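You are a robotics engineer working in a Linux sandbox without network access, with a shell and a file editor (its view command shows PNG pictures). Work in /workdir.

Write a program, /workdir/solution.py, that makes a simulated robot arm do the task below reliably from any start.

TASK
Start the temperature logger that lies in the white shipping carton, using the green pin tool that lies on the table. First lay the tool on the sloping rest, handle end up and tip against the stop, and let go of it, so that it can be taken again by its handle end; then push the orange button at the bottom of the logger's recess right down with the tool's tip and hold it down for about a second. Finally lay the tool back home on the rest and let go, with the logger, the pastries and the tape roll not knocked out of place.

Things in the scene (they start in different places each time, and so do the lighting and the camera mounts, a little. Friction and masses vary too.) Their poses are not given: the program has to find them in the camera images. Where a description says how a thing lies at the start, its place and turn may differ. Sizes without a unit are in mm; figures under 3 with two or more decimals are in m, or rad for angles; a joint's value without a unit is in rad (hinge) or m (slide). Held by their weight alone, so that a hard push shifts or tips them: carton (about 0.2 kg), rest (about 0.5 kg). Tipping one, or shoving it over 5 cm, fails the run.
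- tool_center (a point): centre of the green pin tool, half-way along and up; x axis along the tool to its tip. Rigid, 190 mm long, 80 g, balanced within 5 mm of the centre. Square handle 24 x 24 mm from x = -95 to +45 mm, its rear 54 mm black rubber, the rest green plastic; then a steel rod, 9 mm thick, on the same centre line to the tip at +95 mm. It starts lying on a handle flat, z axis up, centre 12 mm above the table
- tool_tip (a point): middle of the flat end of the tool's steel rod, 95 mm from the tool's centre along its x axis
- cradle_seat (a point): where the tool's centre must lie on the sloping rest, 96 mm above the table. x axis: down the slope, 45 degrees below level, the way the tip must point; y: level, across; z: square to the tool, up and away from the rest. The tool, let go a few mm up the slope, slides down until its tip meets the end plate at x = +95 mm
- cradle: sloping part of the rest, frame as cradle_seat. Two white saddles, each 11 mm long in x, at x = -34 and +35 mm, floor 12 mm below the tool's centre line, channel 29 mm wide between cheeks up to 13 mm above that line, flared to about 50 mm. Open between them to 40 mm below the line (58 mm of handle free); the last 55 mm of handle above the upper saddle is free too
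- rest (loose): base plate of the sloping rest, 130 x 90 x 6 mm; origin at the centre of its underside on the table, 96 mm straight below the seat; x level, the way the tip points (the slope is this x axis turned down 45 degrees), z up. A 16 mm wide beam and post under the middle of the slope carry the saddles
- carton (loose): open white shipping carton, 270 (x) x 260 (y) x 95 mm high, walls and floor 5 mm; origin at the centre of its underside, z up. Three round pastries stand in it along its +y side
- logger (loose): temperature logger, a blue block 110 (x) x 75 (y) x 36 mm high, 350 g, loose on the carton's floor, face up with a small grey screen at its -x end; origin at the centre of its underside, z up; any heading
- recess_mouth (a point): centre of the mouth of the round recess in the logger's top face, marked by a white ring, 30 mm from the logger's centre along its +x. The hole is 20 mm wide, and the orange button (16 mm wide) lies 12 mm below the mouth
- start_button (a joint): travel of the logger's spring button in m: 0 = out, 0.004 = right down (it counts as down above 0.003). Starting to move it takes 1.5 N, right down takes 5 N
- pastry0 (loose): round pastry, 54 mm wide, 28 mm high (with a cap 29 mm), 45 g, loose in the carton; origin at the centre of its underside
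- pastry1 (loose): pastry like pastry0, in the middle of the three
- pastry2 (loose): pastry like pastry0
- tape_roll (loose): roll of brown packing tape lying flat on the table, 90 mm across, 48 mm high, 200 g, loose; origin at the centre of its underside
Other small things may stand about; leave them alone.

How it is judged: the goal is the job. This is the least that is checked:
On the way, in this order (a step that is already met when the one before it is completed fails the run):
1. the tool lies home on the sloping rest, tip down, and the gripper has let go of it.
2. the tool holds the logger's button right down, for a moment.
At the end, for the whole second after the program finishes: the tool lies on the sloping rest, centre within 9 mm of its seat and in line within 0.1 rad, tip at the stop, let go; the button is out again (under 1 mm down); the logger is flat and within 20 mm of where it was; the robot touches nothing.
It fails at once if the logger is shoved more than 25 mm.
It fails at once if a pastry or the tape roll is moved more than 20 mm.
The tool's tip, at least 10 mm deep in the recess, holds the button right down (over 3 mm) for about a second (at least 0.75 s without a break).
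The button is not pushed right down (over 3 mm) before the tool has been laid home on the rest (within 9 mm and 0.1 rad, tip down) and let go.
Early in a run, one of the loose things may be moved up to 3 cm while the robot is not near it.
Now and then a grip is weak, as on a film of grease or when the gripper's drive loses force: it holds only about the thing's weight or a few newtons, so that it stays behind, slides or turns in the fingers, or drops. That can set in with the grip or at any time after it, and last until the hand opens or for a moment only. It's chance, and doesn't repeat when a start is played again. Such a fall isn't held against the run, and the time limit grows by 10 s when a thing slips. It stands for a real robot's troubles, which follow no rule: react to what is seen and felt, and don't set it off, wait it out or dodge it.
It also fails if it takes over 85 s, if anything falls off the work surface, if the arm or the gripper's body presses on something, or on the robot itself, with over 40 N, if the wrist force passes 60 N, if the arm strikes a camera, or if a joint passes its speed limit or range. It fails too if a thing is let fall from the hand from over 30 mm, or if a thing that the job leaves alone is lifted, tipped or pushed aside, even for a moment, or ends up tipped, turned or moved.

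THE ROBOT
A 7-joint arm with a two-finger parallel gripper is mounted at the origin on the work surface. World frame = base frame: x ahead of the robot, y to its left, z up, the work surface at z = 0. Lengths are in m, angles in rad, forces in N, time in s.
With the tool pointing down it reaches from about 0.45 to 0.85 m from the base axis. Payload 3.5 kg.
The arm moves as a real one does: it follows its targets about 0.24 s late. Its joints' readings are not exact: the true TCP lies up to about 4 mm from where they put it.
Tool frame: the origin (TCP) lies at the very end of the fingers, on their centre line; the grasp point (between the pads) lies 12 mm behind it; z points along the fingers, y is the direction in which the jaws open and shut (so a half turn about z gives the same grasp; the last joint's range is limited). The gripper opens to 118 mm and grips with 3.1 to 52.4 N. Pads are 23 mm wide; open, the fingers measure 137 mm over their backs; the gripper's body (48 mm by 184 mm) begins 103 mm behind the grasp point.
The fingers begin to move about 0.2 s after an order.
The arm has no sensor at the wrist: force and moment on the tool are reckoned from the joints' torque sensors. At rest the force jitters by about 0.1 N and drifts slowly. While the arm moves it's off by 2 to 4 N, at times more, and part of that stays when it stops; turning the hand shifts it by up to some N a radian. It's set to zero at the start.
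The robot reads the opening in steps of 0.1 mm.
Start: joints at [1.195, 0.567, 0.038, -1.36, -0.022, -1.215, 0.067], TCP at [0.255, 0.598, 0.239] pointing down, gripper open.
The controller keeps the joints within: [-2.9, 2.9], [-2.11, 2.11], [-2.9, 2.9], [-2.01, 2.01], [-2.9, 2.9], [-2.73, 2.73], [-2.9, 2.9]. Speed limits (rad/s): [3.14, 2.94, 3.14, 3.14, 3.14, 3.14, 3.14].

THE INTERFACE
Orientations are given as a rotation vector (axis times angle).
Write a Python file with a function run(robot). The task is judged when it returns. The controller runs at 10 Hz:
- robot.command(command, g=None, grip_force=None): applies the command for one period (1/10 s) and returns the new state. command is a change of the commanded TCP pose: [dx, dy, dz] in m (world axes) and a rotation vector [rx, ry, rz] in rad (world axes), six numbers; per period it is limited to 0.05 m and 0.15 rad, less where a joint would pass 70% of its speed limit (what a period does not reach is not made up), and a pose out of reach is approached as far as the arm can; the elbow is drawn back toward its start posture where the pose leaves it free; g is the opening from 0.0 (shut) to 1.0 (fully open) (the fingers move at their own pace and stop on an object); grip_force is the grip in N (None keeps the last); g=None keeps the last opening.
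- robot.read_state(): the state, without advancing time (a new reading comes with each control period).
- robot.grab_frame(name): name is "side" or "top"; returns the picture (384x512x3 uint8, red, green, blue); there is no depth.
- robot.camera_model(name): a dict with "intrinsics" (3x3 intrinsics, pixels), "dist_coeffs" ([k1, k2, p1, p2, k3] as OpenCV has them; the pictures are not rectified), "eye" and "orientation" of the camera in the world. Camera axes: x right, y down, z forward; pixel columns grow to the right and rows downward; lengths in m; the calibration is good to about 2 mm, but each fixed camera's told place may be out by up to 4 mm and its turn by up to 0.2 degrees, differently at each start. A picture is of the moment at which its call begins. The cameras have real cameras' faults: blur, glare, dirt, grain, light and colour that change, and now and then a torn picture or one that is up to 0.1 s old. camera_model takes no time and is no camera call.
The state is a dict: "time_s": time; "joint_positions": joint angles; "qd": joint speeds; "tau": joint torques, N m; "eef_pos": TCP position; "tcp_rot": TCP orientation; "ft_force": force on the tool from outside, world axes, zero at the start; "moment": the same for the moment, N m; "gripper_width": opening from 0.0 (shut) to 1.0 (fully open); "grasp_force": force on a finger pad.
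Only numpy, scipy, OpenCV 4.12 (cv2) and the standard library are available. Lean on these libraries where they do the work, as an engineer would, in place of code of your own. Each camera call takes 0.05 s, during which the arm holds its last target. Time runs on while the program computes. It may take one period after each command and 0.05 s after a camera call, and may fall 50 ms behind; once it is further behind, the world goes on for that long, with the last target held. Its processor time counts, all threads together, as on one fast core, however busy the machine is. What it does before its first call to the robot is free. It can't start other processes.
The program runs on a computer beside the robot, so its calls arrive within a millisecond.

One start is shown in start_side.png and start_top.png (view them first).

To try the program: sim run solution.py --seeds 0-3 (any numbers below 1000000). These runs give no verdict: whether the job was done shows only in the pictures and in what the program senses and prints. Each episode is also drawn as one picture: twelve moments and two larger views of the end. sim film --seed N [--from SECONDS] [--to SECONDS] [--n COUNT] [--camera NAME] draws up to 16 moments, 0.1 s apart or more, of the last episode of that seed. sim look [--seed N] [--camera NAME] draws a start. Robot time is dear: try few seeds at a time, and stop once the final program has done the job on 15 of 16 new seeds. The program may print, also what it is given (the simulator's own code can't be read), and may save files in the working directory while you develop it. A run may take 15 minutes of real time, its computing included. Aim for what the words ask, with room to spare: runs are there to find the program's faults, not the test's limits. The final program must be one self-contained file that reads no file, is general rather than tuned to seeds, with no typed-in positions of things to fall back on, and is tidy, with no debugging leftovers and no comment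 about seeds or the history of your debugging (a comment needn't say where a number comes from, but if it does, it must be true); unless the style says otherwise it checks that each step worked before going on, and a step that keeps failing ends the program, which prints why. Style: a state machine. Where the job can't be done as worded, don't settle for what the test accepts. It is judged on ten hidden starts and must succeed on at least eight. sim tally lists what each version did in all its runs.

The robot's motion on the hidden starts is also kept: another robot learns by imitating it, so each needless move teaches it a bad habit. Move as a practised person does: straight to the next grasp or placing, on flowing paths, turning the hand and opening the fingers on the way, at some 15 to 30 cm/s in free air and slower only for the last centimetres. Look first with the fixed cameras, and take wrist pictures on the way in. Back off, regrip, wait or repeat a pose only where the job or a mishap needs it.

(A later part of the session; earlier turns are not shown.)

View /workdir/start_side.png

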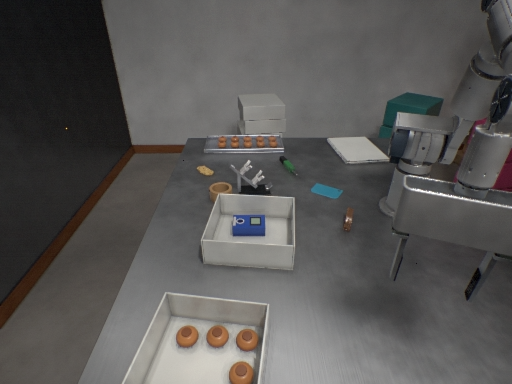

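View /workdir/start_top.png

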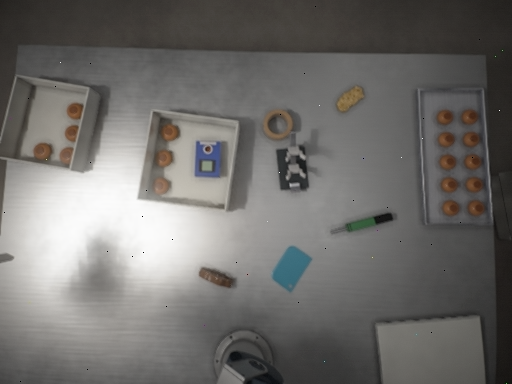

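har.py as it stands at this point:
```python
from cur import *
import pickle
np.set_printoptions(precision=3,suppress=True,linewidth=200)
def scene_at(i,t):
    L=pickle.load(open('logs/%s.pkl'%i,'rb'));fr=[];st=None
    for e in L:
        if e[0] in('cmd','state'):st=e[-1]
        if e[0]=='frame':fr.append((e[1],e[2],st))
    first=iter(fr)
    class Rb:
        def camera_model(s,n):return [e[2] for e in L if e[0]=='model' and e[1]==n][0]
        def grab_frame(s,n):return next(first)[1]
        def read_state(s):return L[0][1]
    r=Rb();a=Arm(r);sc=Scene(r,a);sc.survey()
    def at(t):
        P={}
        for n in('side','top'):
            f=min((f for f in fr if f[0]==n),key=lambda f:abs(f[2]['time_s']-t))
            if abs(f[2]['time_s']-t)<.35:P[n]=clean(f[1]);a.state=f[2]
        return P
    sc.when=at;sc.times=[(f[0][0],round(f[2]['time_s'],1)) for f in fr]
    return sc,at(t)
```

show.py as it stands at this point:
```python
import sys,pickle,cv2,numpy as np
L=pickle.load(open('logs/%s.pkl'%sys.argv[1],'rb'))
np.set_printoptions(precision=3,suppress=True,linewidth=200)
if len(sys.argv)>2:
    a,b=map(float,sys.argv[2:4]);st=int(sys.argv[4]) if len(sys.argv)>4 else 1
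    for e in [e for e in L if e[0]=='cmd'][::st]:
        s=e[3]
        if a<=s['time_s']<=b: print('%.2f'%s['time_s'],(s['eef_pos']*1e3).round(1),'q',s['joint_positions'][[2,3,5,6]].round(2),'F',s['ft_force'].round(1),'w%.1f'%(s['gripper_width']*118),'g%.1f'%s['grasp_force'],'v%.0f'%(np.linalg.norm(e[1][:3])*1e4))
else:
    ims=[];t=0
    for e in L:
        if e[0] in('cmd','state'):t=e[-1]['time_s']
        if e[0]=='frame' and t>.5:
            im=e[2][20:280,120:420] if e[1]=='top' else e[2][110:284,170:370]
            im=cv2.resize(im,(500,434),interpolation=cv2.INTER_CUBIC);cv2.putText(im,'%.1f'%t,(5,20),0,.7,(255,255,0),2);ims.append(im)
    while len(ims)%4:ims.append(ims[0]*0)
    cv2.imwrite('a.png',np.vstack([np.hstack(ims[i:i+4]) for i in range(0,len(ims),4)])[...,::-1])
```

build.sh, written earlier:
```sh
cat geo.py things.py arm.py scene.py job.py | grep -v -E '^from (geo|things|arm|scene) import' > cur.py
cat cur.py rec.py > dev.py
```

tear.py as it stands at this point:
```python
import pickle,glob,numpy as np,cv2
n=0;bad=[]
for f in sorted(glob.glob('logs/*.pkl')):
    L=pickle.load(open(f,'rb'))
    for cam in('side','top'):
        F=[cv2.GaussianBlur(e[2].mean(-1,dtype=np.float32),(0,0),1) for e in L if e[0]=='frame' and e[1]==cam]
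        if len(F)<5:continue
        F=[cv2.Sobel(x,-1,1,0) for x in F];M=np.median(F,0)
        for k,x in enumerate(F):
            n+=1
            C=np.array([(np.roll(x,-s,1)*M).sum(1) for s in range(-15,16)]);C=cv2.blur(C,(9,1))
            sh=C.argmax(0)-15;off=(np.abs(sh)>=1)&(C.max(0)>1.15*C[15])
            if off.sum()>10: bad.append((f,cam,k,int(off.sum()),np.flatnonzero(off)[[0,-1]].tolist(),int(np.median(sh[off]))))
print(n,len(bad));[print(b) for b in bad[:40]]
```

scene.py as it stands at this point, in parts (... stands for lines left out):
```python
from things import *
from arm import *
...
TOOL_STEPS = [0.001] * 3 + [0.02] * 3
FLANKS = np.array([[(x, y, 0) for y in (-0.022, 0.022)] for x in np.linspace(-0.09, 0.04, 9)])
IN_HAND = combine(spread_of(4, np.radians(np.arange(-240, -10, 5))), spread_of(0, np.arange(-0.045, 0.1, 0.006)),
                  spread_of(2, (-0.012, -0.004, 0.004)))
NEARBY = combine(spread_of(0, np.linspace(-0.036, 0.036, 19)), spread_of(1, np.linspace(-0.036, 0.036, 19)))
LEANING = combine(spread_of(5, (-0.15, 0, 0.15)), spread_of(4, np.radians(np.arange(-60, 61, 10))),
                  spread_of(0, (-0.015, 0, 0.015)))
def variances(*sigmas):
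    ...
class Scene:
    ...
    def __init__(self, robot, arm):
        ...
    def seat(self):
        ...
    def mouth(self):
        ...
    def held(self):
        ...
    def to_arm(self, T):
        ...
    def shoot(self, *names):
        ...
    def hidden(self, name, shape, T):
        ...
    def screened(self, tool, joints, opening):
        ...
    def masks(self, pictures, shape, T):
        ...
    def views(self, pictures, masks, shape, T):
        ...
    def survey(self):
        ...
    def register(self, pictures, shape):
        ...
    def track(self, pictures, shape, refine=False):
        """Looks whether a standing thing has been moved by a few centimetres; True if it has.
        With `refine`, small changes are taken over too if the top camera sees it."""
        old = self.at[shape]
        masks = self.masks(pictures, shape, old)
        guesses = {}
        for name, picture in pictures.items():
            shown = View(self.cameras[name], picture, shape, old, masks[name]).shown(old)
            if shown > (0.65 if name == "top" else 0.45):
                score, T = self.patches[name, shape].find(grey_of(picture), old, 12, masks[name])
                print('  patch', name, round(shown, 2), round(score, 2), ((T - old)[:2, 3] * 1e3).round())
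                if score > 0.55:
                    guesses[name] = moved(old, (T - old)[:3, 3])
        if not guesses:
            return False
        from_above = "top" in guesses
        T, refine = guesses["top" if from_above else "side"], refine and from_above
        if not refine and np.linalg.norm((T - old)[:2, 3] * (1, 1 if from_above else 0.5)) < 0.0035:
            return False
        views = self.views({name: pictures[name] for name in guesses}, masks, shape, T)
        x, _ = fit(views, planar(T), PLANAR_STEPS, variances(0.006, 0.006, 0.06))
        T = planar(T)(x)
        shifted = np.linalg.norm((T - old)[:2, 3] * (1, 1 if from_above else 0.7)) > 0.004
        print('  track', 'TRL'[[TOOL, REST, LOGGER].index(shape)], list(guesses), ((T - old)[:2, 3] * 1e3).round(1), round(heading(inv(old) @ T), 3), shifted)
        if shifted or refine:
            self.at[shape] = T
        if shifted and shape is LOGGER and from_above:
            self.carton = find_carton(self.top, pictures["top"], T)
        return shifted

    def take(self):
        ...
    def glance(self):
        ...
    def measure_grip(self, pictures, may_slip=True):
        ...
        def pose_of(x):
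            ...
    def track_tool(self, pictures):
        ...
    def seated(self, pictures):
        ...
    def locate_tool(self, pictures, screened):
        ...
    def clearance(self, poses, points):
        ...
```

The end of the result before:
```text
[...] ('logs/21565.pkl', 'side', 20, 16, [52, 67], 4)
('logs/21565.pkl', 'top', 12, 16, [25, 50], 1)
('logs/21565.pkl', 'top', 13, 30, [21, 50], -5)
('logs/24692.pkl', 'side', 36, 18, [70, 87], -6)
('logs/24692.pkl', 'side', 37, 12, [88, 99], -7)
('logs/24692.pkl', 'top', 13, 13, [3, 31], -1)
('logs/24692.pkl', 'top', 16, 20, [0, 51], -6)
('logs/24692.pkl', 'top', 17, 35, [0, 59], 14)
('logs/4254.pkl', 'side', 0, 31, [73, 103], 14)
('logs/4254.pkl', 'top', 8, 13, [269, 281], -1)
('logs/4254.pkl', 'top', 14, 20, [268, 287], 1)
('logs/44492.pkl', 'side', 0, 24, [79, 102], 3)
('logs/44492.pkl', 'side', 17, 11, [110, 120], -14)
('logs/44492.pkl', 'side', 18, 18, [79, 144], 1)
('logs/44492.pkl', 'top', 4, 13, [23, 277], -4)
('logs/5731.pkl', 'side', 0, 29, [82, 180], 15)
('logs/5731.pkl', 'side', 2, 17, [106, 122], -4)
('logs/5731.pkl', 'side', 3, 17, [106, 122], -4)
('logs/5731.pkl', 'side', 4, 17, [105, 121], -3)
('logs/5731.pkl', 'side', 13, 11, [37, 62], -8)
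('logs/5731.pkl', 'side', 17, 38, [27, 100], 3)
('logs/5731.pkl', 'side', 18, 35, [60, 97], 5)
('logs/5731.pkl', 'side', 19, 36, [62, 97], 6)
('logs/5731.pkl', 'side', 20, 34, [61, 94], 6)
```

```bash
cd /workdir && export OPENBLAS_NUM_THREADS=1 && python - <<'E'
s=open('tear.py').read()
s=s.replace("F=[cv2.Sobel(x,-1,1,0) for x in F]","F=[np.clip(cv2.Sobel(x,-1,1,0),-15,15) for x in F]").replace("C.max(0)>1.15*C[15]","C.max(0)>1.3*C[15]").replace("if off.sum()>10:","if off.any() and np.bincount(sh[off]+15).max()>20:").replace("'logs/*.pkl'))","'logs/*.pkl')+glob.glob('old/*.pkl'))")
exec(s)
E
```

```text
815 0
```

```bash
cd /workdir && export OPENBLAS_NUM_THREADS=1 && sed -i 's/if score > 0.55:/if score > 0.45:/' scene.py && sh build.sh && cat > faults.txt <<'E'
{47886:[(2,1.4,'limp',99)], 19204:[(1,1.4,'limp',99)], 11139:[(1,4.0,'drop',1)], 67933:[(2,5.2,'limp',99)]}
E
sim run dev.py --seeds 12,13,14,15 | grep -v -E 'shifts|drawn|patch'
```

```text
seed 12: ran (43.47 s, 3.02 s of it while the program computed)
  peaks (forces smoothed over 0.04 s; joint_speed as a share of its limit): {'wrist_N': 21.19, 'joint_speed': 0.42}
  printed:
    id 11139 [(1, 4.0, 'drop', 1)]
      0.0 s  survey
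      0.2 s  pick
      pick [15.  0. -0.] 35.0 0.0 0.0 0.078
      track T ['top'] 0.67 0.92 475.0 [23.  7.]
         -> [20.4  8.6] 0.0 0.92 True
      track T ['side'] 0.82 0.85 173.0 [7. 9.]
         -> [2.1 2.7] -0.0 0.83 False
      held [-0.7  3.3 -0.1 -2.1 -0.1 -0.  -0.2 -0.9 -0.5] [-0.7  3.3 -0.1 -2.1 -0.1 -0.  -0.2 -0.9 -0.5] [1.4 0.6 3.7] [(0.63, 0.46), (0.58, 0.25)] surp 0.9 dice 0.81 0.85
      6.8 s  carry_to_rest
      hover 1 [0. 0.] 0.0 [0.19, 0.08]
      glance [0.43 0.39 0.26] [ 64.  79. 102.]
      held [ 1.5 -1.3 -3.7  0.9  0.1  4.5  1.3  5.4  0.3] [ 1.3 -1.4 -4.1  0.5  0.   4.4  1.3  3.7 -0.4] [1.  0.6 1.2] [(0.64, 0.73), (0.62, 0.46)] surp 2.8 dice 0.75 0.85
      9.7 s  lay
      seated [  1.4   1.    1.4  -0.  -10.6  -1.8] [(-0.72, 0.4), (-0.47, 0.48)] 0.09
      seated [  0.1   0.    1.5   0.6 -11.2   0.1] [(-0.7, 0.4), (-0.48, 0.49)] 0.12
      seated [ 1.3  1.1  1.7  0.2 -9.5 -1.7] [(-0.71, 0.4), (-0.46, 0.48)] 0.14
     12.2 s  search
      seated [  1.1   0.9   1.5   0.1 -13.3  -0.6] [(-0.72, 0.4), (-0.46, 0.48)] 0.12
      located [ 599. -197.   57.] [147.  20.] [1.26, 0.95]
     12.5 s  stand_aside
      seated [-2.5 -0.1  1.3 -0.4  3.3  3.2] [(-0.67, 0.49), (-0.32, 0.84)] 0.35
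      located [ 605. -179.   69.] [-173.   40.] [1.5, 0.95]
     15.9 s  pick
      pick [22.  0.  2.] 50.0 6.33 1.12 0.088
      held [-0.4 -0.3  0.2  0.9  0.   0.3 -0.2  1.4 -0.1] [-0.4 -0.3  0.2  0.9  0.   0.3 -0.2  1.4 -0.1] [1.2 1.1 1.3] [(0.38, 0.28)] surp 0.6 dice 0.79 0.82
     21.2 s  carry_to_rest
      hover 1 [-0.15  0.15] 0.0 [0.66, 0.65]
      held [-0.6  0.8 -0.2  1.6 -0.   0.1  0.1 -9.4  1.8] [-0.7  0.9 -0.2  1.3 -0.  -0.1  0.1 -4.3  2. ] [0.9 0.6 1.2] [(0.56, 0.71), (0.3, 0.42)] surp 1.5 dice 0.85 0.86
     23.8 s  lay
      track R ['side'] [2.6 0.3] 0.017 False
      seated [ -0.8  -0.8   2.3   0.4 -20.7  26.7] [(0.51, 0.4), (0.91, 0.35)] 0.84
     26.0 s  regrip
      press 60.0 -100.0 0.53
     27.6 s  carry_to_logger
     31.7 s  aim
      held [  2.3  -0.3   2.2  -3.   -0.1  -1.7  -0.1 -40.4   2. ] [  2.3  -1.9   2.3  -2.7  -0.1  -0.7  -0.2 -23.    2.5] [0.3 1.1 1.2] [(0.48, 0.75), (0.8, 0.69)] surp 12.5 dice 0.49 0.5
      held [  2.3   0.    0.9  -4.5  -0.1  -2.2  -0.4 -40.6   1.9] [  2.2  -2.1   1.3  -3.8  -0.1  -0.7  -0.5 -23.9   2.3] [0.3 1.2 1.1] [(0.49, 0.75), (0.8, 0.69)] surp 13.3 dice 0.53 0.54
     32.0 s  press
      contact [  0.4  -0.4 -14.9] [-1.   0.3  7.8]
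      track R ['side', 'top'] [ 2. -0.] 0.016 False
      hold [14, 17, 18, 20, 20, 20] [  1.2  -1.1 -15.2]
     35.4 s  carry_to_rest
      hover -1 [0. 0.] 0.0 [0.0, 0.0]
      held [-1.7 -1.8 -0.   2.2 -0.1  0.1  0.3 33.1 -0.5] [-1.6 -1.8 -0.1  1.1 -0.1  0.3  0.2 10.4 -0.5] [1.  0.5 0.9] [(0.45, 0.66), (0.87, 0.46)] surp 6.1 dice 0.84 0.85
     39.0 s  lay
     41.0 s  withdraw
      seated [ -2.2  -0.9   3.    0.1 -10.3  17.9] [(0.53, 0.47), (0.92, 0.84)] 0.84
seed 13: ran (28.37 s, 1.52 s of it while the program computed)
  peaks (forces smoothed over 0.04 s; joint_speed as a share of its limit): {'wrist_N': 22.88, 'joint_speed': 0.45}
  printed:
    id 47886 [(2, 1.4, 'limp', 99)]
      0.0 s  survey
      0.2 s  pick
      pick [17.  0.  0.] 40.0 0.0 0.43 0.078
      track T ['top'] 0.87 0.93 501.0 [ 2. -5.]
         -> [-0.1  0.2] 0.0 0.87 False
      track R ['side'] [ 14.7 -19.9] -0.009 True
      track T ['side'] 0.87 0.89 211.0 [ 4. -2.]
         -> [ 0.2 -0.6] -0.02 0.88 False
      track R ['side', 'top'] [-0.2 -0.4] 0.009 False
      held [ 0.6  1.4 -1.9  0.  -0.  -0.2  0.2  3.8 -0.6] [ 0.6  1.4 -1.9  0.  -0.  -0.2  0.2  3.8 -0.6] [1.6 2.3 3.7] [(0.83, 0.62)] surp 1.0 dice 0.84 0.85
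      6.5 s  carry_to_rest
      hover 1 [-0.15  0.  ] 0.0 [1.04, 0.18]
      held [-0.  -0.6 -1.8 -2.  -0.   4.   0.1 -6.6  0.8] [-0.2 -0.7 -1.5 -1.6 -0.   3.2  0.  -0.1  0.6] [0.9 0.7 1.5] [(0.86, 0.74), (0.76, 0.47)] surp 3.0 dice 0.86 0.89
      9.6 s  lay
      seated [ 2.   0.3  1.6 -0.2 18.3 -1. ] [(0.86, 0.41)] 0.89
     11.9 s  regrip
      press 45.0 -80.0 0.47
      track L ['side', 'top'] [-0.  -0.1] 0.0 False
     13.4 s  carry_to_logger
     17.1 s  aim
      held [ 3.2  0.1 -0.3 -2.3 -0.1 -0.4  0.3 13.   1.3] [ 3.3  0.  -0.1 -2.2 -0.1  0.1  0.2  6.1  0.9] [0.5 1.2 1.2] [(0.85, 0.66), (0.61, 0.5)] surp 3.4 dice 0.66 0.61
     17.2 s  press
      contact [  0.6  -0.9 -16. ] [-0.5 -1.5  7.8]
      track R ['top'] [-0.5 -0.2] 0.003 False
      hold [8, 8, 8, 8, 8, 7] [  1.1  -0.4 -19.2]
     20.7 s  carry_to_rest
      hover -1 [0. 0.] 0.0 [0.0, 0.0]
      held [ -0.7  -1.7   0.5  -2.9  -0.1   0.9  -0.6 -22.4  -0.2] [-0.4 -1.6  1.  -1.8 -0.1  0.5 -0.6 -7.1 -0.5] [0.8 0.6 1.2] [(0.88, 0.68), (0.87, 0.43)] surp 5.3 dice 0.88 0.88
     24.0 s  lay
     26.0 s  withdraw
      seated [-3.  -1.5  1.7 -2.  14.1  1.2] [(0.85, 0.51), (0.91, 0.59)] 0.87
seed 14: ran (45.37 s, 2.57 s of it while the program computed)
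  peaks (forces smoothed over 0.04 s; joint_speed as a share of its limit): {'wrist_N': 26.35, 'joint_speed': 0.41}
  printed:
    id 19204 [(1, 1.4, 'limp', 99)]
      0.0 s  survey
      0.2 s  pick
      pick [-59.   0.   3.] 65.0 0.0 0.0 0.078
      track T ['top'] 0.95 0.95 508.0 [0. 0.]
         -> [-0.  0.] -0.0 0.95 False
      track R ['top'] [-14.5   5. ] 0.003 True
      track T ['top'] 0.93 0.93 494.0 [0. 0.]
         -> [-0.1 -0.3] 0.0 0.94 False
      track R ['side', 'top'] [-0.3 -0.1] -0.003 False
      held [-1.   1.6 -0.1 -0.4 -0.2 -0.  -0.2 -0.4  1.7] [-1.   1.6 -0.1 -0.4 -0.2 -0.  -0.2 -0.4  1.7] [0.9 0.5 3.6] [(0.59, 0.35), (0.8, 0.8)] surp 0.7 dice 0.94 0.93
      6.0 s  carry_to_rest
      hover 1 [-0.15  0.  ] 0.0 [0.11, 0.0]
      glance [0. 0. 0.] [212. 210. 209.]
      glance [0. 0. 0.] [236. 236. 233.]
      7.6 s  assess
      held [  -0.7   -0.3    0.7  -45.1    0.3  -60.9    0.8 1097.6   -1.3] [ 14.1   6.   28.3 -23.8   1.  -60.6  25.  367.7  18. ] [0.7 1.3 1.5] [(0.61, 0.73)] surp 5029.9 dice 0.0 0.81
      the tool has shifted in the fingers
      8.3 s  carry_to_rest
      hover 1 [0. 0.] 0.0 [0.0, 0.0]
      held [ -0.2   1.   -0.   -4.6  -0.  -18.    0.4 205.4  -0.6] [  4.3   1.8  -3.1  -3.   -0.1  -9.7  -4.9 160.2  -2.5] [0.6 0.8 1.1] [(0.73, 0.73), (0.67, 0.38)] surp 346.3 dice 0.48 0.8
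      the tool has shifted in the fingers
     10.8 s  carry_to_rest
      hover 1 [0. 0.] 0.0 [0.0, 0.0]
     10.8 s  set_down
     15.9 s  back_off
     16.7 s  assess
     17.0 s  search
      seated [ 0.3 -0.3  0.1  0.2 -4.2  0. ] [(0.13, 0.48)] 0.0
      track T ['side', 'top'] 0.85 0.91 637.0 [ 9. -2.]
         -> [7.3 1.8] 0.01 0.89 True
     17.2 s  pick
      pick [-59.   0.   3.] 65.0 0.0 0.0 0.044
      track R ['side', 'top'] [0.2 0.6] 0.023 False
      held [ 0.   0.3 -0.  -1.4 -0.2  0.  -0.7  0.  -0.2] [ 0.   0.3 -0.  -1.4 -0.2  0.  -0.7  0.  -0.2] [0.9 0.4 1.5] [(0.49, 0.35), (0.77, 0.8)] surp 0.6 dice 0.94 0.92
     21.5 s  carry_to_rest
      hover 1 [-0.15  0.  ] 0.0 [0.14, 0.01]
      held [ 0.6 -2.7 -1.3 -1.   0.   1.5  0.7 -8.6 -0.6] [ 0.5 -2.9 -0.8 -0.5  0.   1.   0.9 -3.6 -0.8] [0.7 0.7 1.1] [(0.75, 0.73), (0.84, 0.38)] surp 4.0 dice 0.87 0.86
     24.5 s  lay
      seated [ 2.3  0.6  1.4 -1.  14.   3.5] [(0.77, 0.25)] 0.84
     26.6 s  regrip
      press 70.0 -80.0 0.41
      track L ['side', 'top'] [-0.  -0.1] 0.007 False
     27.9 s  carry_to_logger
     31.6 s  aim
      held [ 1.3 -0.5  0.1  0.3 -0.  -1.9  0.2 47.3 -0.3] [ 1.5 -1.   0.2  0.1 -0.1 -0.3 -0.5 30.8 -1. ] [0.4 0.9 1.6] [(0.68, 0.76), (0.84, 0.5)] surp 15.6 dice 0.73 0.74
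     31.7 s  press
      contact [0.3 0.4 0.7] [-0.2 -0.3 14.5]
      the press failed: 14.5 N at -1 mm
     33.2 s  back_off
     33.6 s  assess
      held [-0.3 -0.1 -0.1  0.2 -0.  -3.1  0.2 32.6  0.2] [-0.2 -0.  -0.  -0.  -0.1 -1.5  0.4 12.6 -0.6] [0.3 0.9 1.2] [(0.68, 0.77), (0.76, 0.45)] surp 13.1 dice 0.76 0.75
     34.1 s  aim
      held [-0.2 -0.  -0.3 -0.8 -0.  -1.2  0.1 14.8  0.5] [-0.1 -0.1 -0.3 -0.6 -0.  -0.6  0.   6.   0.2] [0.3 0.8 1. ] [(0.72, 0.76), (0.75, 0.45)] surp 2.6 dice 0.75 0.73
     34.4 s  press
      contact [  0.1   0.1 -14.1] [-1.   2.1  7. ]
      track R ['side', 'top'] [-0.3  0.1] 0.001 False
      hold [14, 14, 15, 15, 16, 16, 16] [  0.8  -0.2 -14.6]
     37.8 s  carry_to_rest
      hover -1 [0.15 0.  ] 0.0 [0.0, 0.0]
      held [ 0.9 -0.1 -0.2  0.5  0.  -1.9  0.5 30.4  1.2] [ 1.4 -0.5 -1.2 -0.   0.1 -0.5  0.9 12.8  2. ] [0.7 0.5 0.9] [(0.91, 0.65), (0.81, 0.45)] surp 5.3 dice 0.85 0.87
     41.0 s  lay
     43.0 s  withdraw
      seated [-1.2 -2.4  1.4 -0.5  9.8 17.4] [(0.6, 0.47), (0.81, 0.61)] 0.88
seed 15: ran (53.22 s, 3.97 s of it while the program computed)
  peaks (forces smoothed over 0.04 s; joint_speed as a share of its limit): {'wrist_N': 37.17, 'joint_speed': 0.39}
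  printed:
    id 67933 [(2, 5.2, 'limp', 99)]
      0.0 s  survey
      0.2 s  pick
      pick [15.  0. -0.] 35.0 0.0 0.0 0.078
      track T ['top'] 0.0 0.89 454.0 [ -8. -27.]
         -> [-11.9 -23.8] -0.0 0.89 True
      track T ['side'] 0.74 0.8 180.0 [-2. -8.]
         -> [-1.  -2.7] -0.0 0.77 False
      track R ['side', 'top'] [-0.1 -0. ] -0.001 False
      held [-0.3  0.7 -0.5 -1.9 -0.  -0.4 -0.1  3.7 -0.7] [-0.3  0.7 -0.5 -1.9 -0.  -0.4 -0.1  3.7 -0.7] [2.  2.2 3.7] [(0.04, 0.67)] surp 0.5 dice 0.51 0.47
      6.3 s  carry_to_rest
      hover 1 [-0.15  0.  ] 0.0 [0.58, 0.0]
      glance [0.58 0.54 0.38] [79. 86. 94.]
      glance [0. 0. 0.] [95. 72. 59.]
      held [ -0.2   1.    1.4  -1.5   0.    2.6   0.7 -24.6   1.3] [ -0.7   1.1   1.6  -2.   -0.    2.1   0.8 -13.1   1.6] [0.9 0.6 1.3] [(0.2, 0.71), (0.69, 0.51)] surp 6.2 dice 0.65 0.69
      9.4 s  lay
      seated [ 1.3  0.8  2.2 -1.8  4.2  0.7] [(0.22, 0.41)] 0.64
      seated [ 0.7  0.3  2.2 -1.2  6.2  5.5] [(0.2, 0.41)] 0.62
      seated [ 1.1  0.8  2.2 -0.5  4.8  4.9] [(0.2, 0.41)] 0.63
     11.9 s  search
      seated [ 0.8  0.1  2.5 -1.8  2.3  1.2] [(0.28, 0.41)] 0.64
     12.1 s  regrip
      press 65.0 -60.0 0.33
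      track L ['side', 'top'] [ 0. -0.] -0.006 False
     15.7 s  carry_to_logger
      glance [0. 0. 0.] [74. 45. 32.]
      glance [0. 0. 0.] [182. 185. 184.]
      glance [0. 0. 0.] [189. 187. 186.]
     16.7 s  assess
      held [  0.6  -1.1  -0.2  -2.9  -0.    1.9  -0.5 -16.9   0.7] [ 0.2 -1.1  0.  -2.7 -0.   1.5 -0.5 -9.5  0.6] [0.6 0.3 1.2] [(0.42, 0.66), (0.78, 0.69)] surp 5.5 dice 0.55 0.55
     17.3 s  carry_to_logger
      glance [0. 0. 0.] [200. 200. 199.]
      glance [0. 0. 0.] [207. 206. 200.]
     18.0 s  assess
      held [ 0.  -0.1  0.2  1.  -0.1 -0.  -0.3  6.3  0.6] [-0.  -0.1  0.1  0.5 -0.1  0.  -0.4  3.4  0.9] [0.5 0.3 0.9] [(0.45, 0.66), (0.58, 0.62)] surp 0.9 dice 0.51 0.51
     18.6 s  carry_to_logger
      glance [0. 0. 0.] [222. 217. 217.]
      glance [0. 0. 0.] [226. 223. 218.]
     19.4 s  assess
      held [  0.1   0.2   0.1   2.4   0.    0.5  -0.7 -19.7   0.1] [-0.3  0.2 -0.3  0.6  0.   0.3 -0.7 -6.7  1.2] [0.6 0.6 0.9] [(0.42, 0.66)] surp 4.7 dice 0.11 0.14
      held [ -0.1  -0.4  -0.1   2.3   0.1  -0.    0.1 -22.1  -1.3] [-0.3 -0.2 -0.5  0.7  0.   0.2 -1.  -7.   1.1] [0.6 0.5 0.9] [(0.43, 0.65), (0.43, 0.15)] surp 5.1 dice 0.08 0.12
      held [  0.1   0.1   0.1   1.5  -0.    0.8  -0.8 -22.2   0.1] [-0.4  0.1 -0.2  0.3  0.   0.3 -0.8 -8.   1.4] [0.5 0.7 0.9] [(0.4, 0.65)] surp 4.6 dice 0.1 0.13
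     20.3 s  search
      seated [ 0.  -1.2  0.1  0.  17.8  0.4] [(-0.56, 0.46), (-0.24, 0.89)] 0.0
      located [533. 269.  17.] [ 55. -15.] [0.15, 0.15]
     20.9 s  stand_aside
      seated [ 3.1 -0.8 -0.4  0.3 15.9 -2.3] [(-0.31, 0.45), (-0.22, 0.89)] 0.0
      located [743.  25.  14.] [160.  -2.] [1.56, 1.55]
     23.7 s  pick
      pick [11.  0. -2.] 25.0 0.27 0.3 0.044
      bumped into something: [14.5  3.  54.7] N
     26.9 s  back_off
     27.6 s  assess
     27.9 s  search
      seated [-1.7  0.6  1.  -0.1 10.5  2.2] [(-0.53, 0.46)] 0.0
      track T ['side', 'top'] 0.82 0.9 302.0 [ 2. -5.]
         -> [-0.7 -2.2] 0.01 0.86 False
     28.1 s  pick
      pick [-68.   0.  -5.] 10.0 0.19 0.42 0.044
      track R ['side'] [-37.2  -3. ] -0.014 True
      held [-0.2 -1.2  0.  -0.4  0.   0.  -0.1 -0.5 -0.1] [-0.2 -1.2  0.  -0.4  0.   0.  -0.1 -0.5 -0.1] [1.6 1.4 1.5] [(0.43, 0.62)] surp 0.4 dice 0.86 0.88
     31.4 s  carry_to_rest
      hover 1 [-0.3  -0.25] 0.32 [18.66, 1.4]
      glance [0.54 0.62 0.58] [282. 281. 279.]
      glance [0. 0. 0.] [198. 196. 195.]
      glance [0. 0. 0.] [196. 196. 194.]
     33.5 s  assess
      held [-1.   0.3 -0.2 -2.7  0.   0.2  0.7 19.3  1.4] [-0.6  0.2 -0.2 -2.1  0.   0.2  0.7 12.5  0.6] [0.9 0.5 1.1] [(0.06, 0.75), (0.28, 0.45)] surp 3.4 dice 0.62 0.62
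     34.2 s  carry_to_rest
      hover 1 [-0.3  -0.25] 0.32 [9.64, 0.95]
      held [-0.  -0.2  0.1 -0.9 -0.   0.3 -0.1 -6.   1.1] [ 0.  -0.3  0.3 -0.5  0.  -0.   0.3 -2.8  1.7] [0.7 0.5 0.9] [(-0.01, 0.74), (0.27, 0.43)] surp 1.1 dice 0.67 0.68
     35.4 s  lay
      seated [ 1.2 -1.8  1.1 -0.6 11.4 22.9] [(0.35, 0.26), (-0.43, 0.29)] 0.0
      seated [ 1.4 -1.9  1.1 -1.2 10.7 22. ] [(0.41, 0.26), (-0.41, 0.29)] 0.0
      seated [ 1.5 -1.9  1.  -0.3 10.1 21.1] [(0.38, 0.26), (-0.39, 0.3)] 0.0
     38.0 s  search
      seated [ 1.1 -2.1  1.1 -0.7  9.8 19.3] [(0.4, 0.26), (-0.45, 0.3)] 0.05
      located [606. -24. 121.] [-101.  -22.] [0.46, 0.58]
     38.3 s  stand_aside
      seated [-0.2 -0.2  0.7  0.4  8.7 40.8] [(-0.02, 0.45), (0.9, 0.9)] 0.81
      located [573. -16.  66.] [-165.  -38.] [1.36, 1.37]
     40.8 s  pick
      pick [-51.   0.  -3.] 20.0 2.16 1.27 0.056
     45.6 s  back_off
     46.5 s  assess
     46.9 s  search
      seated [-1.1 -1.4  1.   3.1 15.6 55. ] [(0.08, 0.45), (0.94, 0.9)] 0.82
     47.1 s  regrip
      press 65.0 -60.0 0.33
      track L ['side', 'top'] [ 0. -0.] -0.002 False
     50.8 s  carry_to_logger
      glance [0. 0. 0.] [80. 55. 40.]
      glance [0. 0. 0.] [180. 182. 182.]
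      glance [0. 0. 0.] [185. 186. 185.]
    Giving up: step 'assess' keeps failing
4 run
```

```bash
cd /workdir && export OPENBLAS_NUM_THREADS=1 && python - <<'E'
from har import *
sc,_=scene_at(67933,0);print(sc.times)
ims=[]
for t in (0,9.3,16.4,17.2,19.9,33.3):
    p=sc.when(min((x[1] for x in sc.times if x[0]=='s'),key=lambda x:abs(x-t)))['side'];ims.append(p)
cv2.imwrite('a.png',cv2.resize(np.vstack([np.hstack(ims[:3]),np.hstack(ims[3:])]),None,fx=1.3,fy=1.3,interpolation=cv2.INTER_CUBIC)[...,::-1])
E
```

View /workdir/a.png

```text
  shifts [array([0.42, 0.17]), array([0.5, 0.6]), array([0.42, 0.37])]
[('t', 0.0), ('t', 0.0), ('t', 0.0), ('s', 0.0), ('t', 3.3), ('s', 4.9), ('s', 5.8), ('t', 5.8), ('s', 6.2), ('t', 6.2), ('s', 6.7), ('s', 7.2), ('s', 7.7), ('s', 8.3), ('s', 9.3), ('t', 9.3), ('s', 11.0), ('s', 11.6), ('t', 11.6), ('s', 11.7), ('t', 11.7), ('s', 11.8), ('t', 11.8), ('s', 12.0), ('t', 12.0), ('s', 15.3), ('t', 15.3), ('s', 16.1), ('s', 16.5), ('s', 16.7), ('s', 17.2), ('t', 17.2), ('s', 17.8), ('s', 18.0), ('s', 18.5), ('t', 18.5), ('s', 19.2), ('s', 19.3), ('s', 19.9), ('t', 19.9), ('s', 20.0), ('t', 20.0), ('s', 20.1), ('t', 20.1), ('s', 20.8), ('t', 20.8), ('s', 23.6), ('t', 23.6), ('s', 28.0), ('t', 28.0), ('s', 31.1), ('t', 31.1), ('s', 31.4), ('t', 31.4), ('s', 31.9), ('s', 32.4), ('s', 32.8), ('s', 33.3), ('s', 33.4), ('s', 34.1), ('t', 34.1), ('s', 35.3), ('t', 35.3), ('s', 37.1), ('s', 37.6), ('t', 37.6), ('s', 37.7), ('t', 37.7), ('s', 37.9), ('t', 37.9), ('s', 38.2), ('t', 38.2), ('s', 40.7), ('t', 40.7), ('s', 45.2), ('t', 45.2), ('s', 47.0), ('t', 47.0), ('s', 50.5), ('t', 50.5), ('s', 51.2), ('s', 51.7), ('s', 51.8)]
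```

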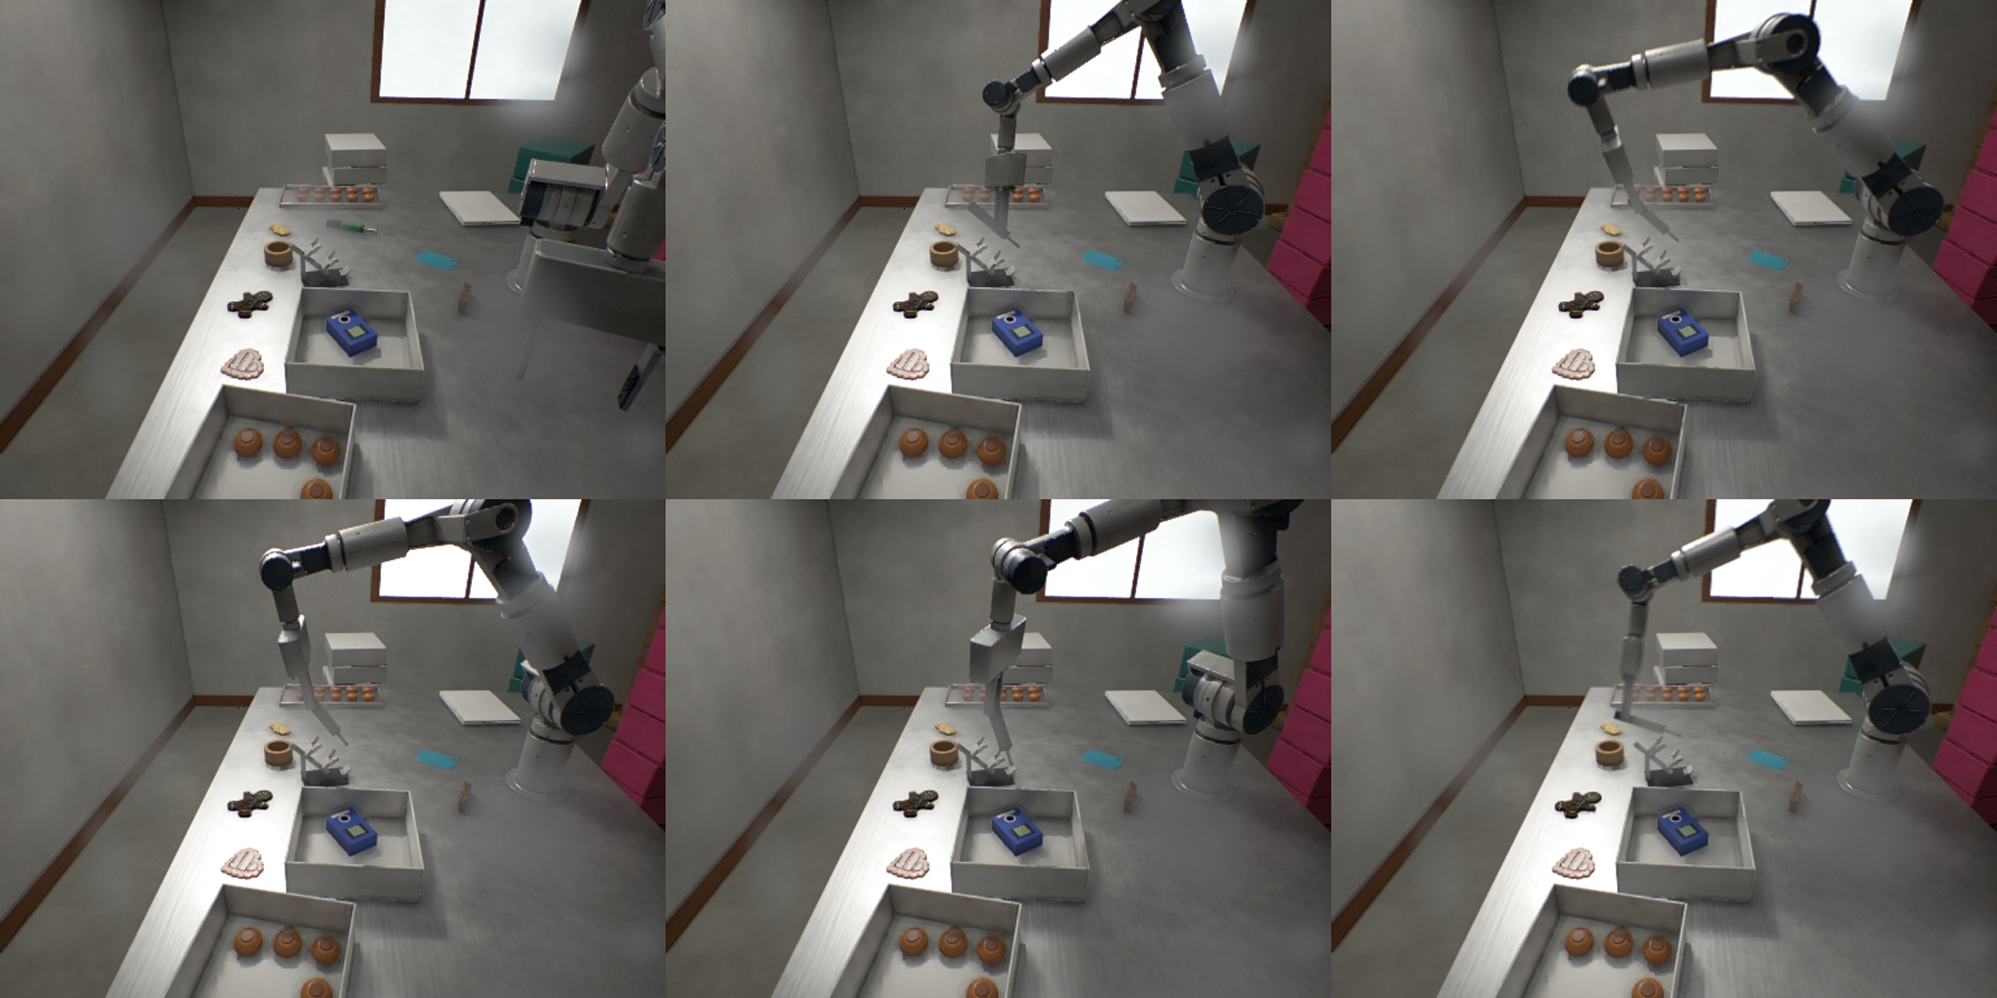

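```bash
cd /workdir && export OPENBLAS_NUM_THREADS=1 && python show.py 67933 25.8 27.2; python - <<'E'
from har import *
ims=[];tt=[]
for i,ts in((67933,(9.3,11.6,16.5,17.2,19.9,33.3)),(11139,(7.7,9.6,31.7,38.9)),(47886,(17.1,)),(24692,(28.4,))):
  sc,_=scene_at(i,0)
  for t in ts:
    p=sc.when(min((x[1] for x in sc.times if x[0]=='s'),key=lambda x:abs(x-t)))['side'];o=(sc.side.project(sc.arm.hand[:3,3]-UP*.03)-35).astype(int)
    c=p[o[1]:o[1]+70,o[0]:o[0]+70];g=tint(c,1);print(i,t,g.max().round(2),np.median(g).round(3),np.percentile(g,90).round(3))
    ims.append(np.vstack([cv2.resize(x,None,fx=4.5,fy=4.5,interpolation=0) for x in(c,np.dstack([np.clip(g*800+40,0,255).astype('uint8')]*3))]))
cv2.imwrite('a.png',np.vstack([np.hstack(ims[:6]),np.hstack(ims[6:])])[...,::-1])
E
sim film --seed 15 --from 20 --to 29 --n 12 --camera side
```

View /workdir/a.png

```text
25.84 [653.6 -93.2 202.2] q [ 0.12 -1.03 -1.6   0.36] F [-0.7 -4.2 -0.3] w44.0 g0.0 v280
25.94 [669.1 -69.9 199.3] q [ 0.15 -0.96 -1.66  0.38] F [-2.1 -3.4  0.8] w44.0 g0.0 v278
26.04 [684.6 -46.6 196.3] q [ 0.18 -0.87 -1.72  0.4 ] F [-0.  -2.5  0.9] w44.0 g0.0 v252
26.14 [699.6 -23.9 192.6] q [ 0.21 -0.77 -1.78  0.42] F [ 1.9 -3.9  0. ] w44.0 g0.0 v206
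26.24 [712.6  -3.6 186.1] q [ 0.24 -0.68 -1.84  0.44] F [ 0.4 -3.2  1.2] w44.0 g0.0 v178
26.34 [722.1  12.1 175.7] q [ 0.27 -0.61 -1.88  0.45] F [-1.1 -2.8  1.1] w44.0 g0.0 v174
26.44 [727.8  22.4 161.8] q [ 0.28 -0.57 -1.89  0.45] F [ 0.8 -4.5  3. ] w44.0 g0.0 v170
26.54 [728.6  26.8 147.7] q [ 0.29 -0.56 -1.89  0.46] F [-2.1 -4.1  3.3] w44.0 g0.0 v170
26.64 [733.3  27.9 134.4] q [ 0.29 -0.56 -1.87  0.46] F [ 0.6 -3.6  1.5] w44.0 g0.0 v170
26.74 [734.1  29.4 121.7] q [ 0.29 -0.57 -1.85  0.46] F [14.2 -0.8 56.3] w44.0 g21.0 v169
26.84 [736.   31.7 105.5] q [ 0.29 -0.59 -1.82  0.45] F [ 1.3 -2.2 -1.5] w44.0 g0.0 v450
26.94 [734.2  31.6 100.2] q [ 0.29 -0.59 -1.81  0.45] F [ 1.1 -3.6  1. ] w44.0 g0.0 v28
27.04 [732.8  29.8 106.5] q [ 0.29 -0.58 -1.83  0.45] F [-0.4 -2.7 -1.1] w44.0 g0.0 v0
27.14 [734.1  28.9 115.6] q [ 0.29 -0.57 -1.84  0.46] F [ 0.9 -4.1  0.6] w44.0 g0.0 v0
  shifts [array([0.42, 0.17]), array([0.5, 0.6]), array([0.42, 0.37])]
67933 9.3 0.04 -0.006 0.0
67933 11.6 0.09 -0.006 0.006
67933 16.5 0.04 -0.01 0.0
67933 17.2 0.05 -0.01 0.0
67933 19.9 0.05 -0.009 0.0
67933 33.3 0.05 -0.009 0.0
  shifts [array([-0.58, -0.48]), array([-1.04, -0.34]), array([-1.47, -0.36])]
11139 7.7 0.19 0.023 0.043
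11139 9.6 0.33 0.014 0.062
11139 31.7 0.3 0.025 0.037
11139 38.9 0.29 0.026 0.068
  shifts [array([ 1.22, -0.52]), array([ 0.65, -0.2 ]), array([ 0.75, -0.17])]
47886 17.1 0.29 0.0 0.017
  shifts [array([ 0.7 , -0.97]), array([ 0.65, -0.51]), array([ 0.64, -0.49])]
24692 28.4 0.25 -0.026 0.018
picture: /workdir/pics/part_2_15.png
```

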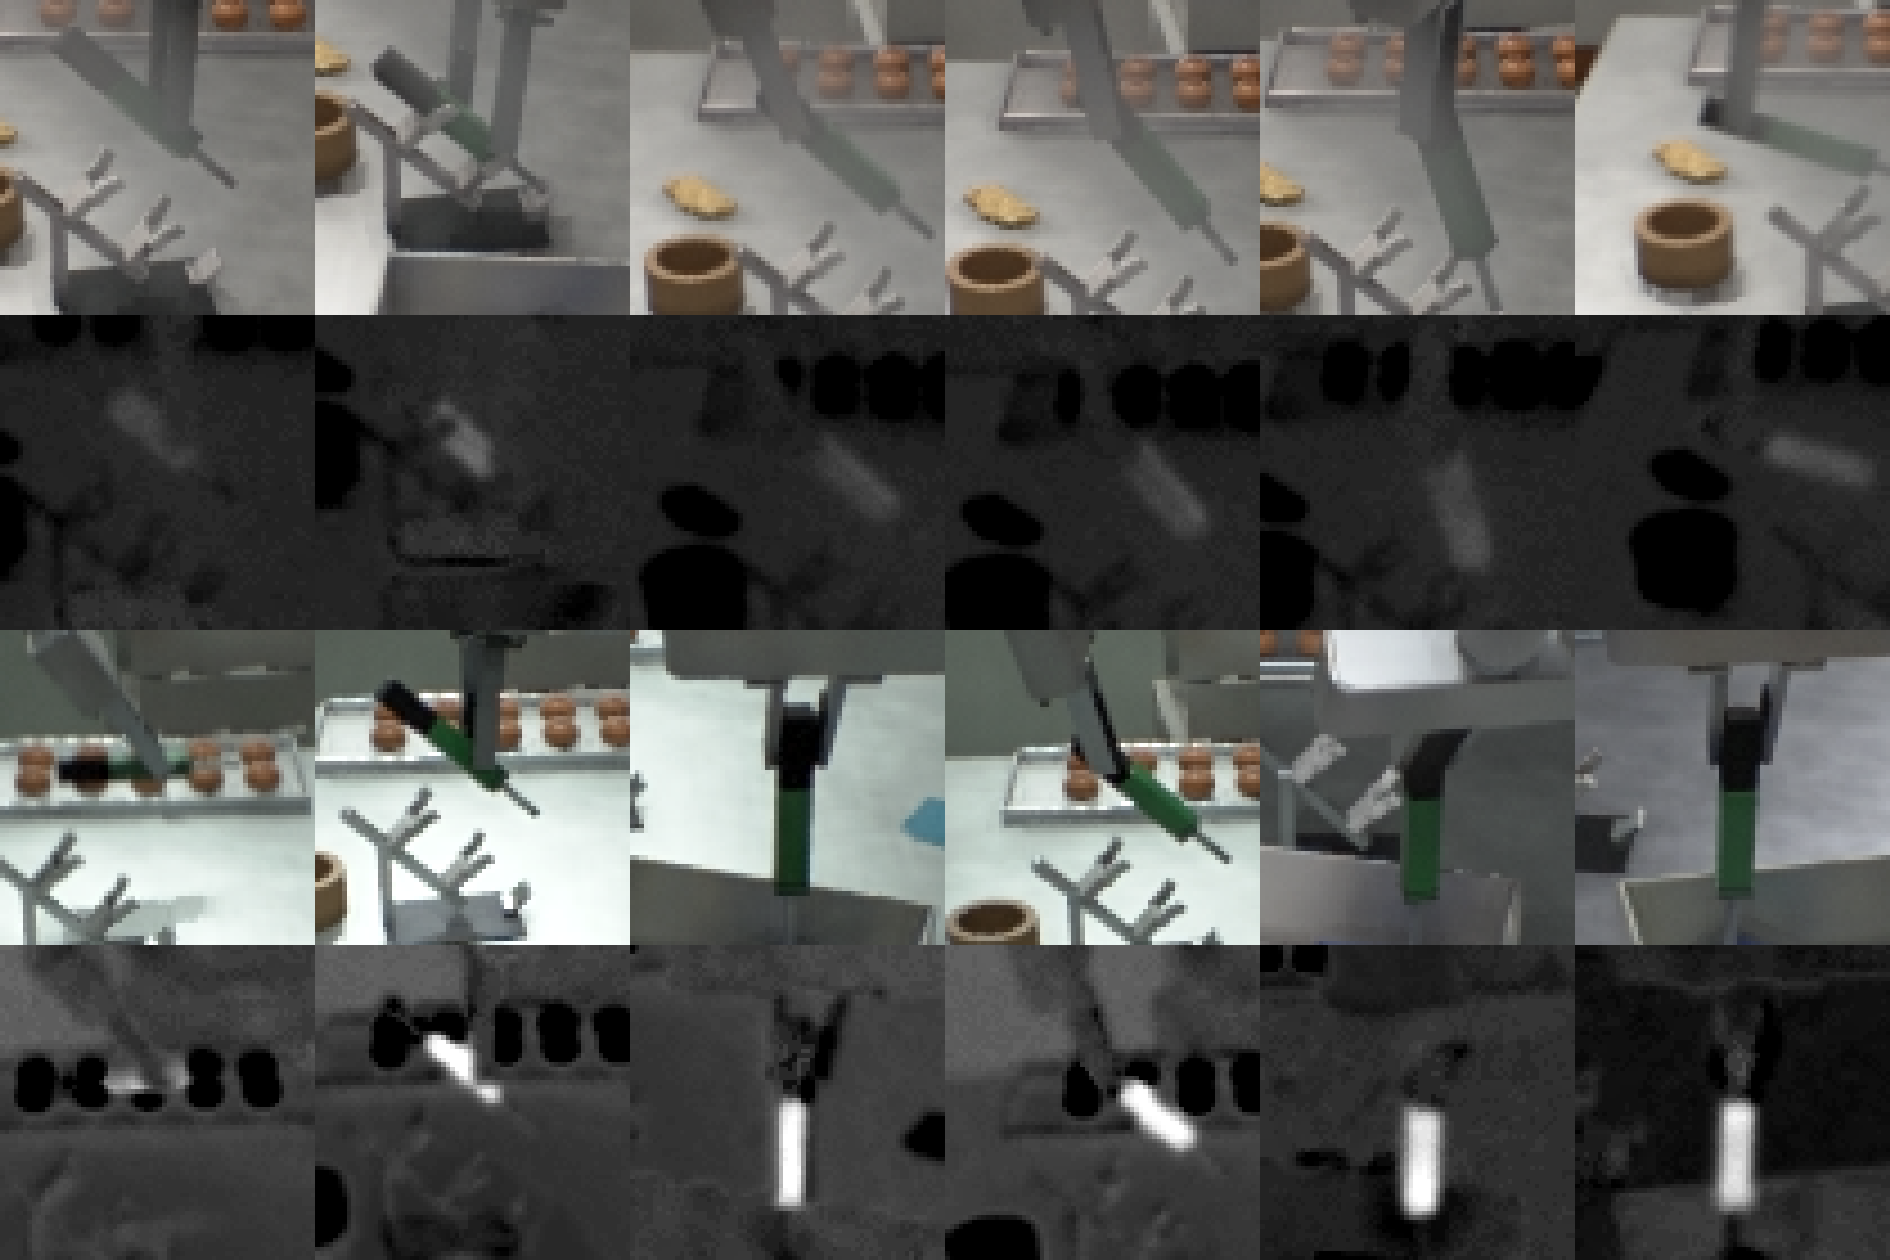

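View /workdir/pics/part_2_15.png

```bash
cd /workdir && export OPENBLAS_NUM_THREADS=1 && python - <<'E'
from har import *
sc,_=scene_at(67933,0);ims=[]
for t in (23.6,28.0):
  P=sc.when(t)
  for n,p in P.items():
    o=(sc.cameras[n].project(np.array([.7,0,.05]))-55).astype(int);ims.append(cv2.resize(p[o[1]:o[1]+110,o[0]:o[0]+110],None,fx=4.5,fy=4.5,interpolation=cv2.INTER_CUBIC))
cv2.imwrite('b.png',np.hstack(ims)[...,::-1])
E
```

View /workdir/b.png

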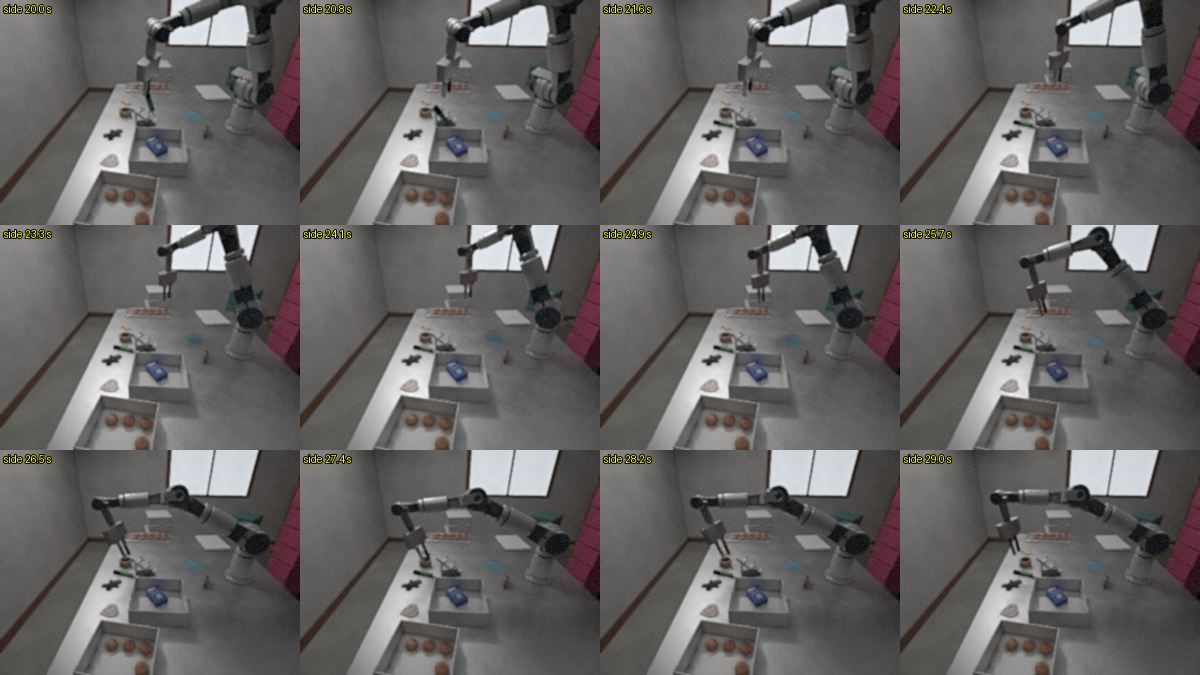

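```text
  shifts [array([0.42, 0.17]), array([0.5, 0.6]), array([0.42, 0.37])]
```

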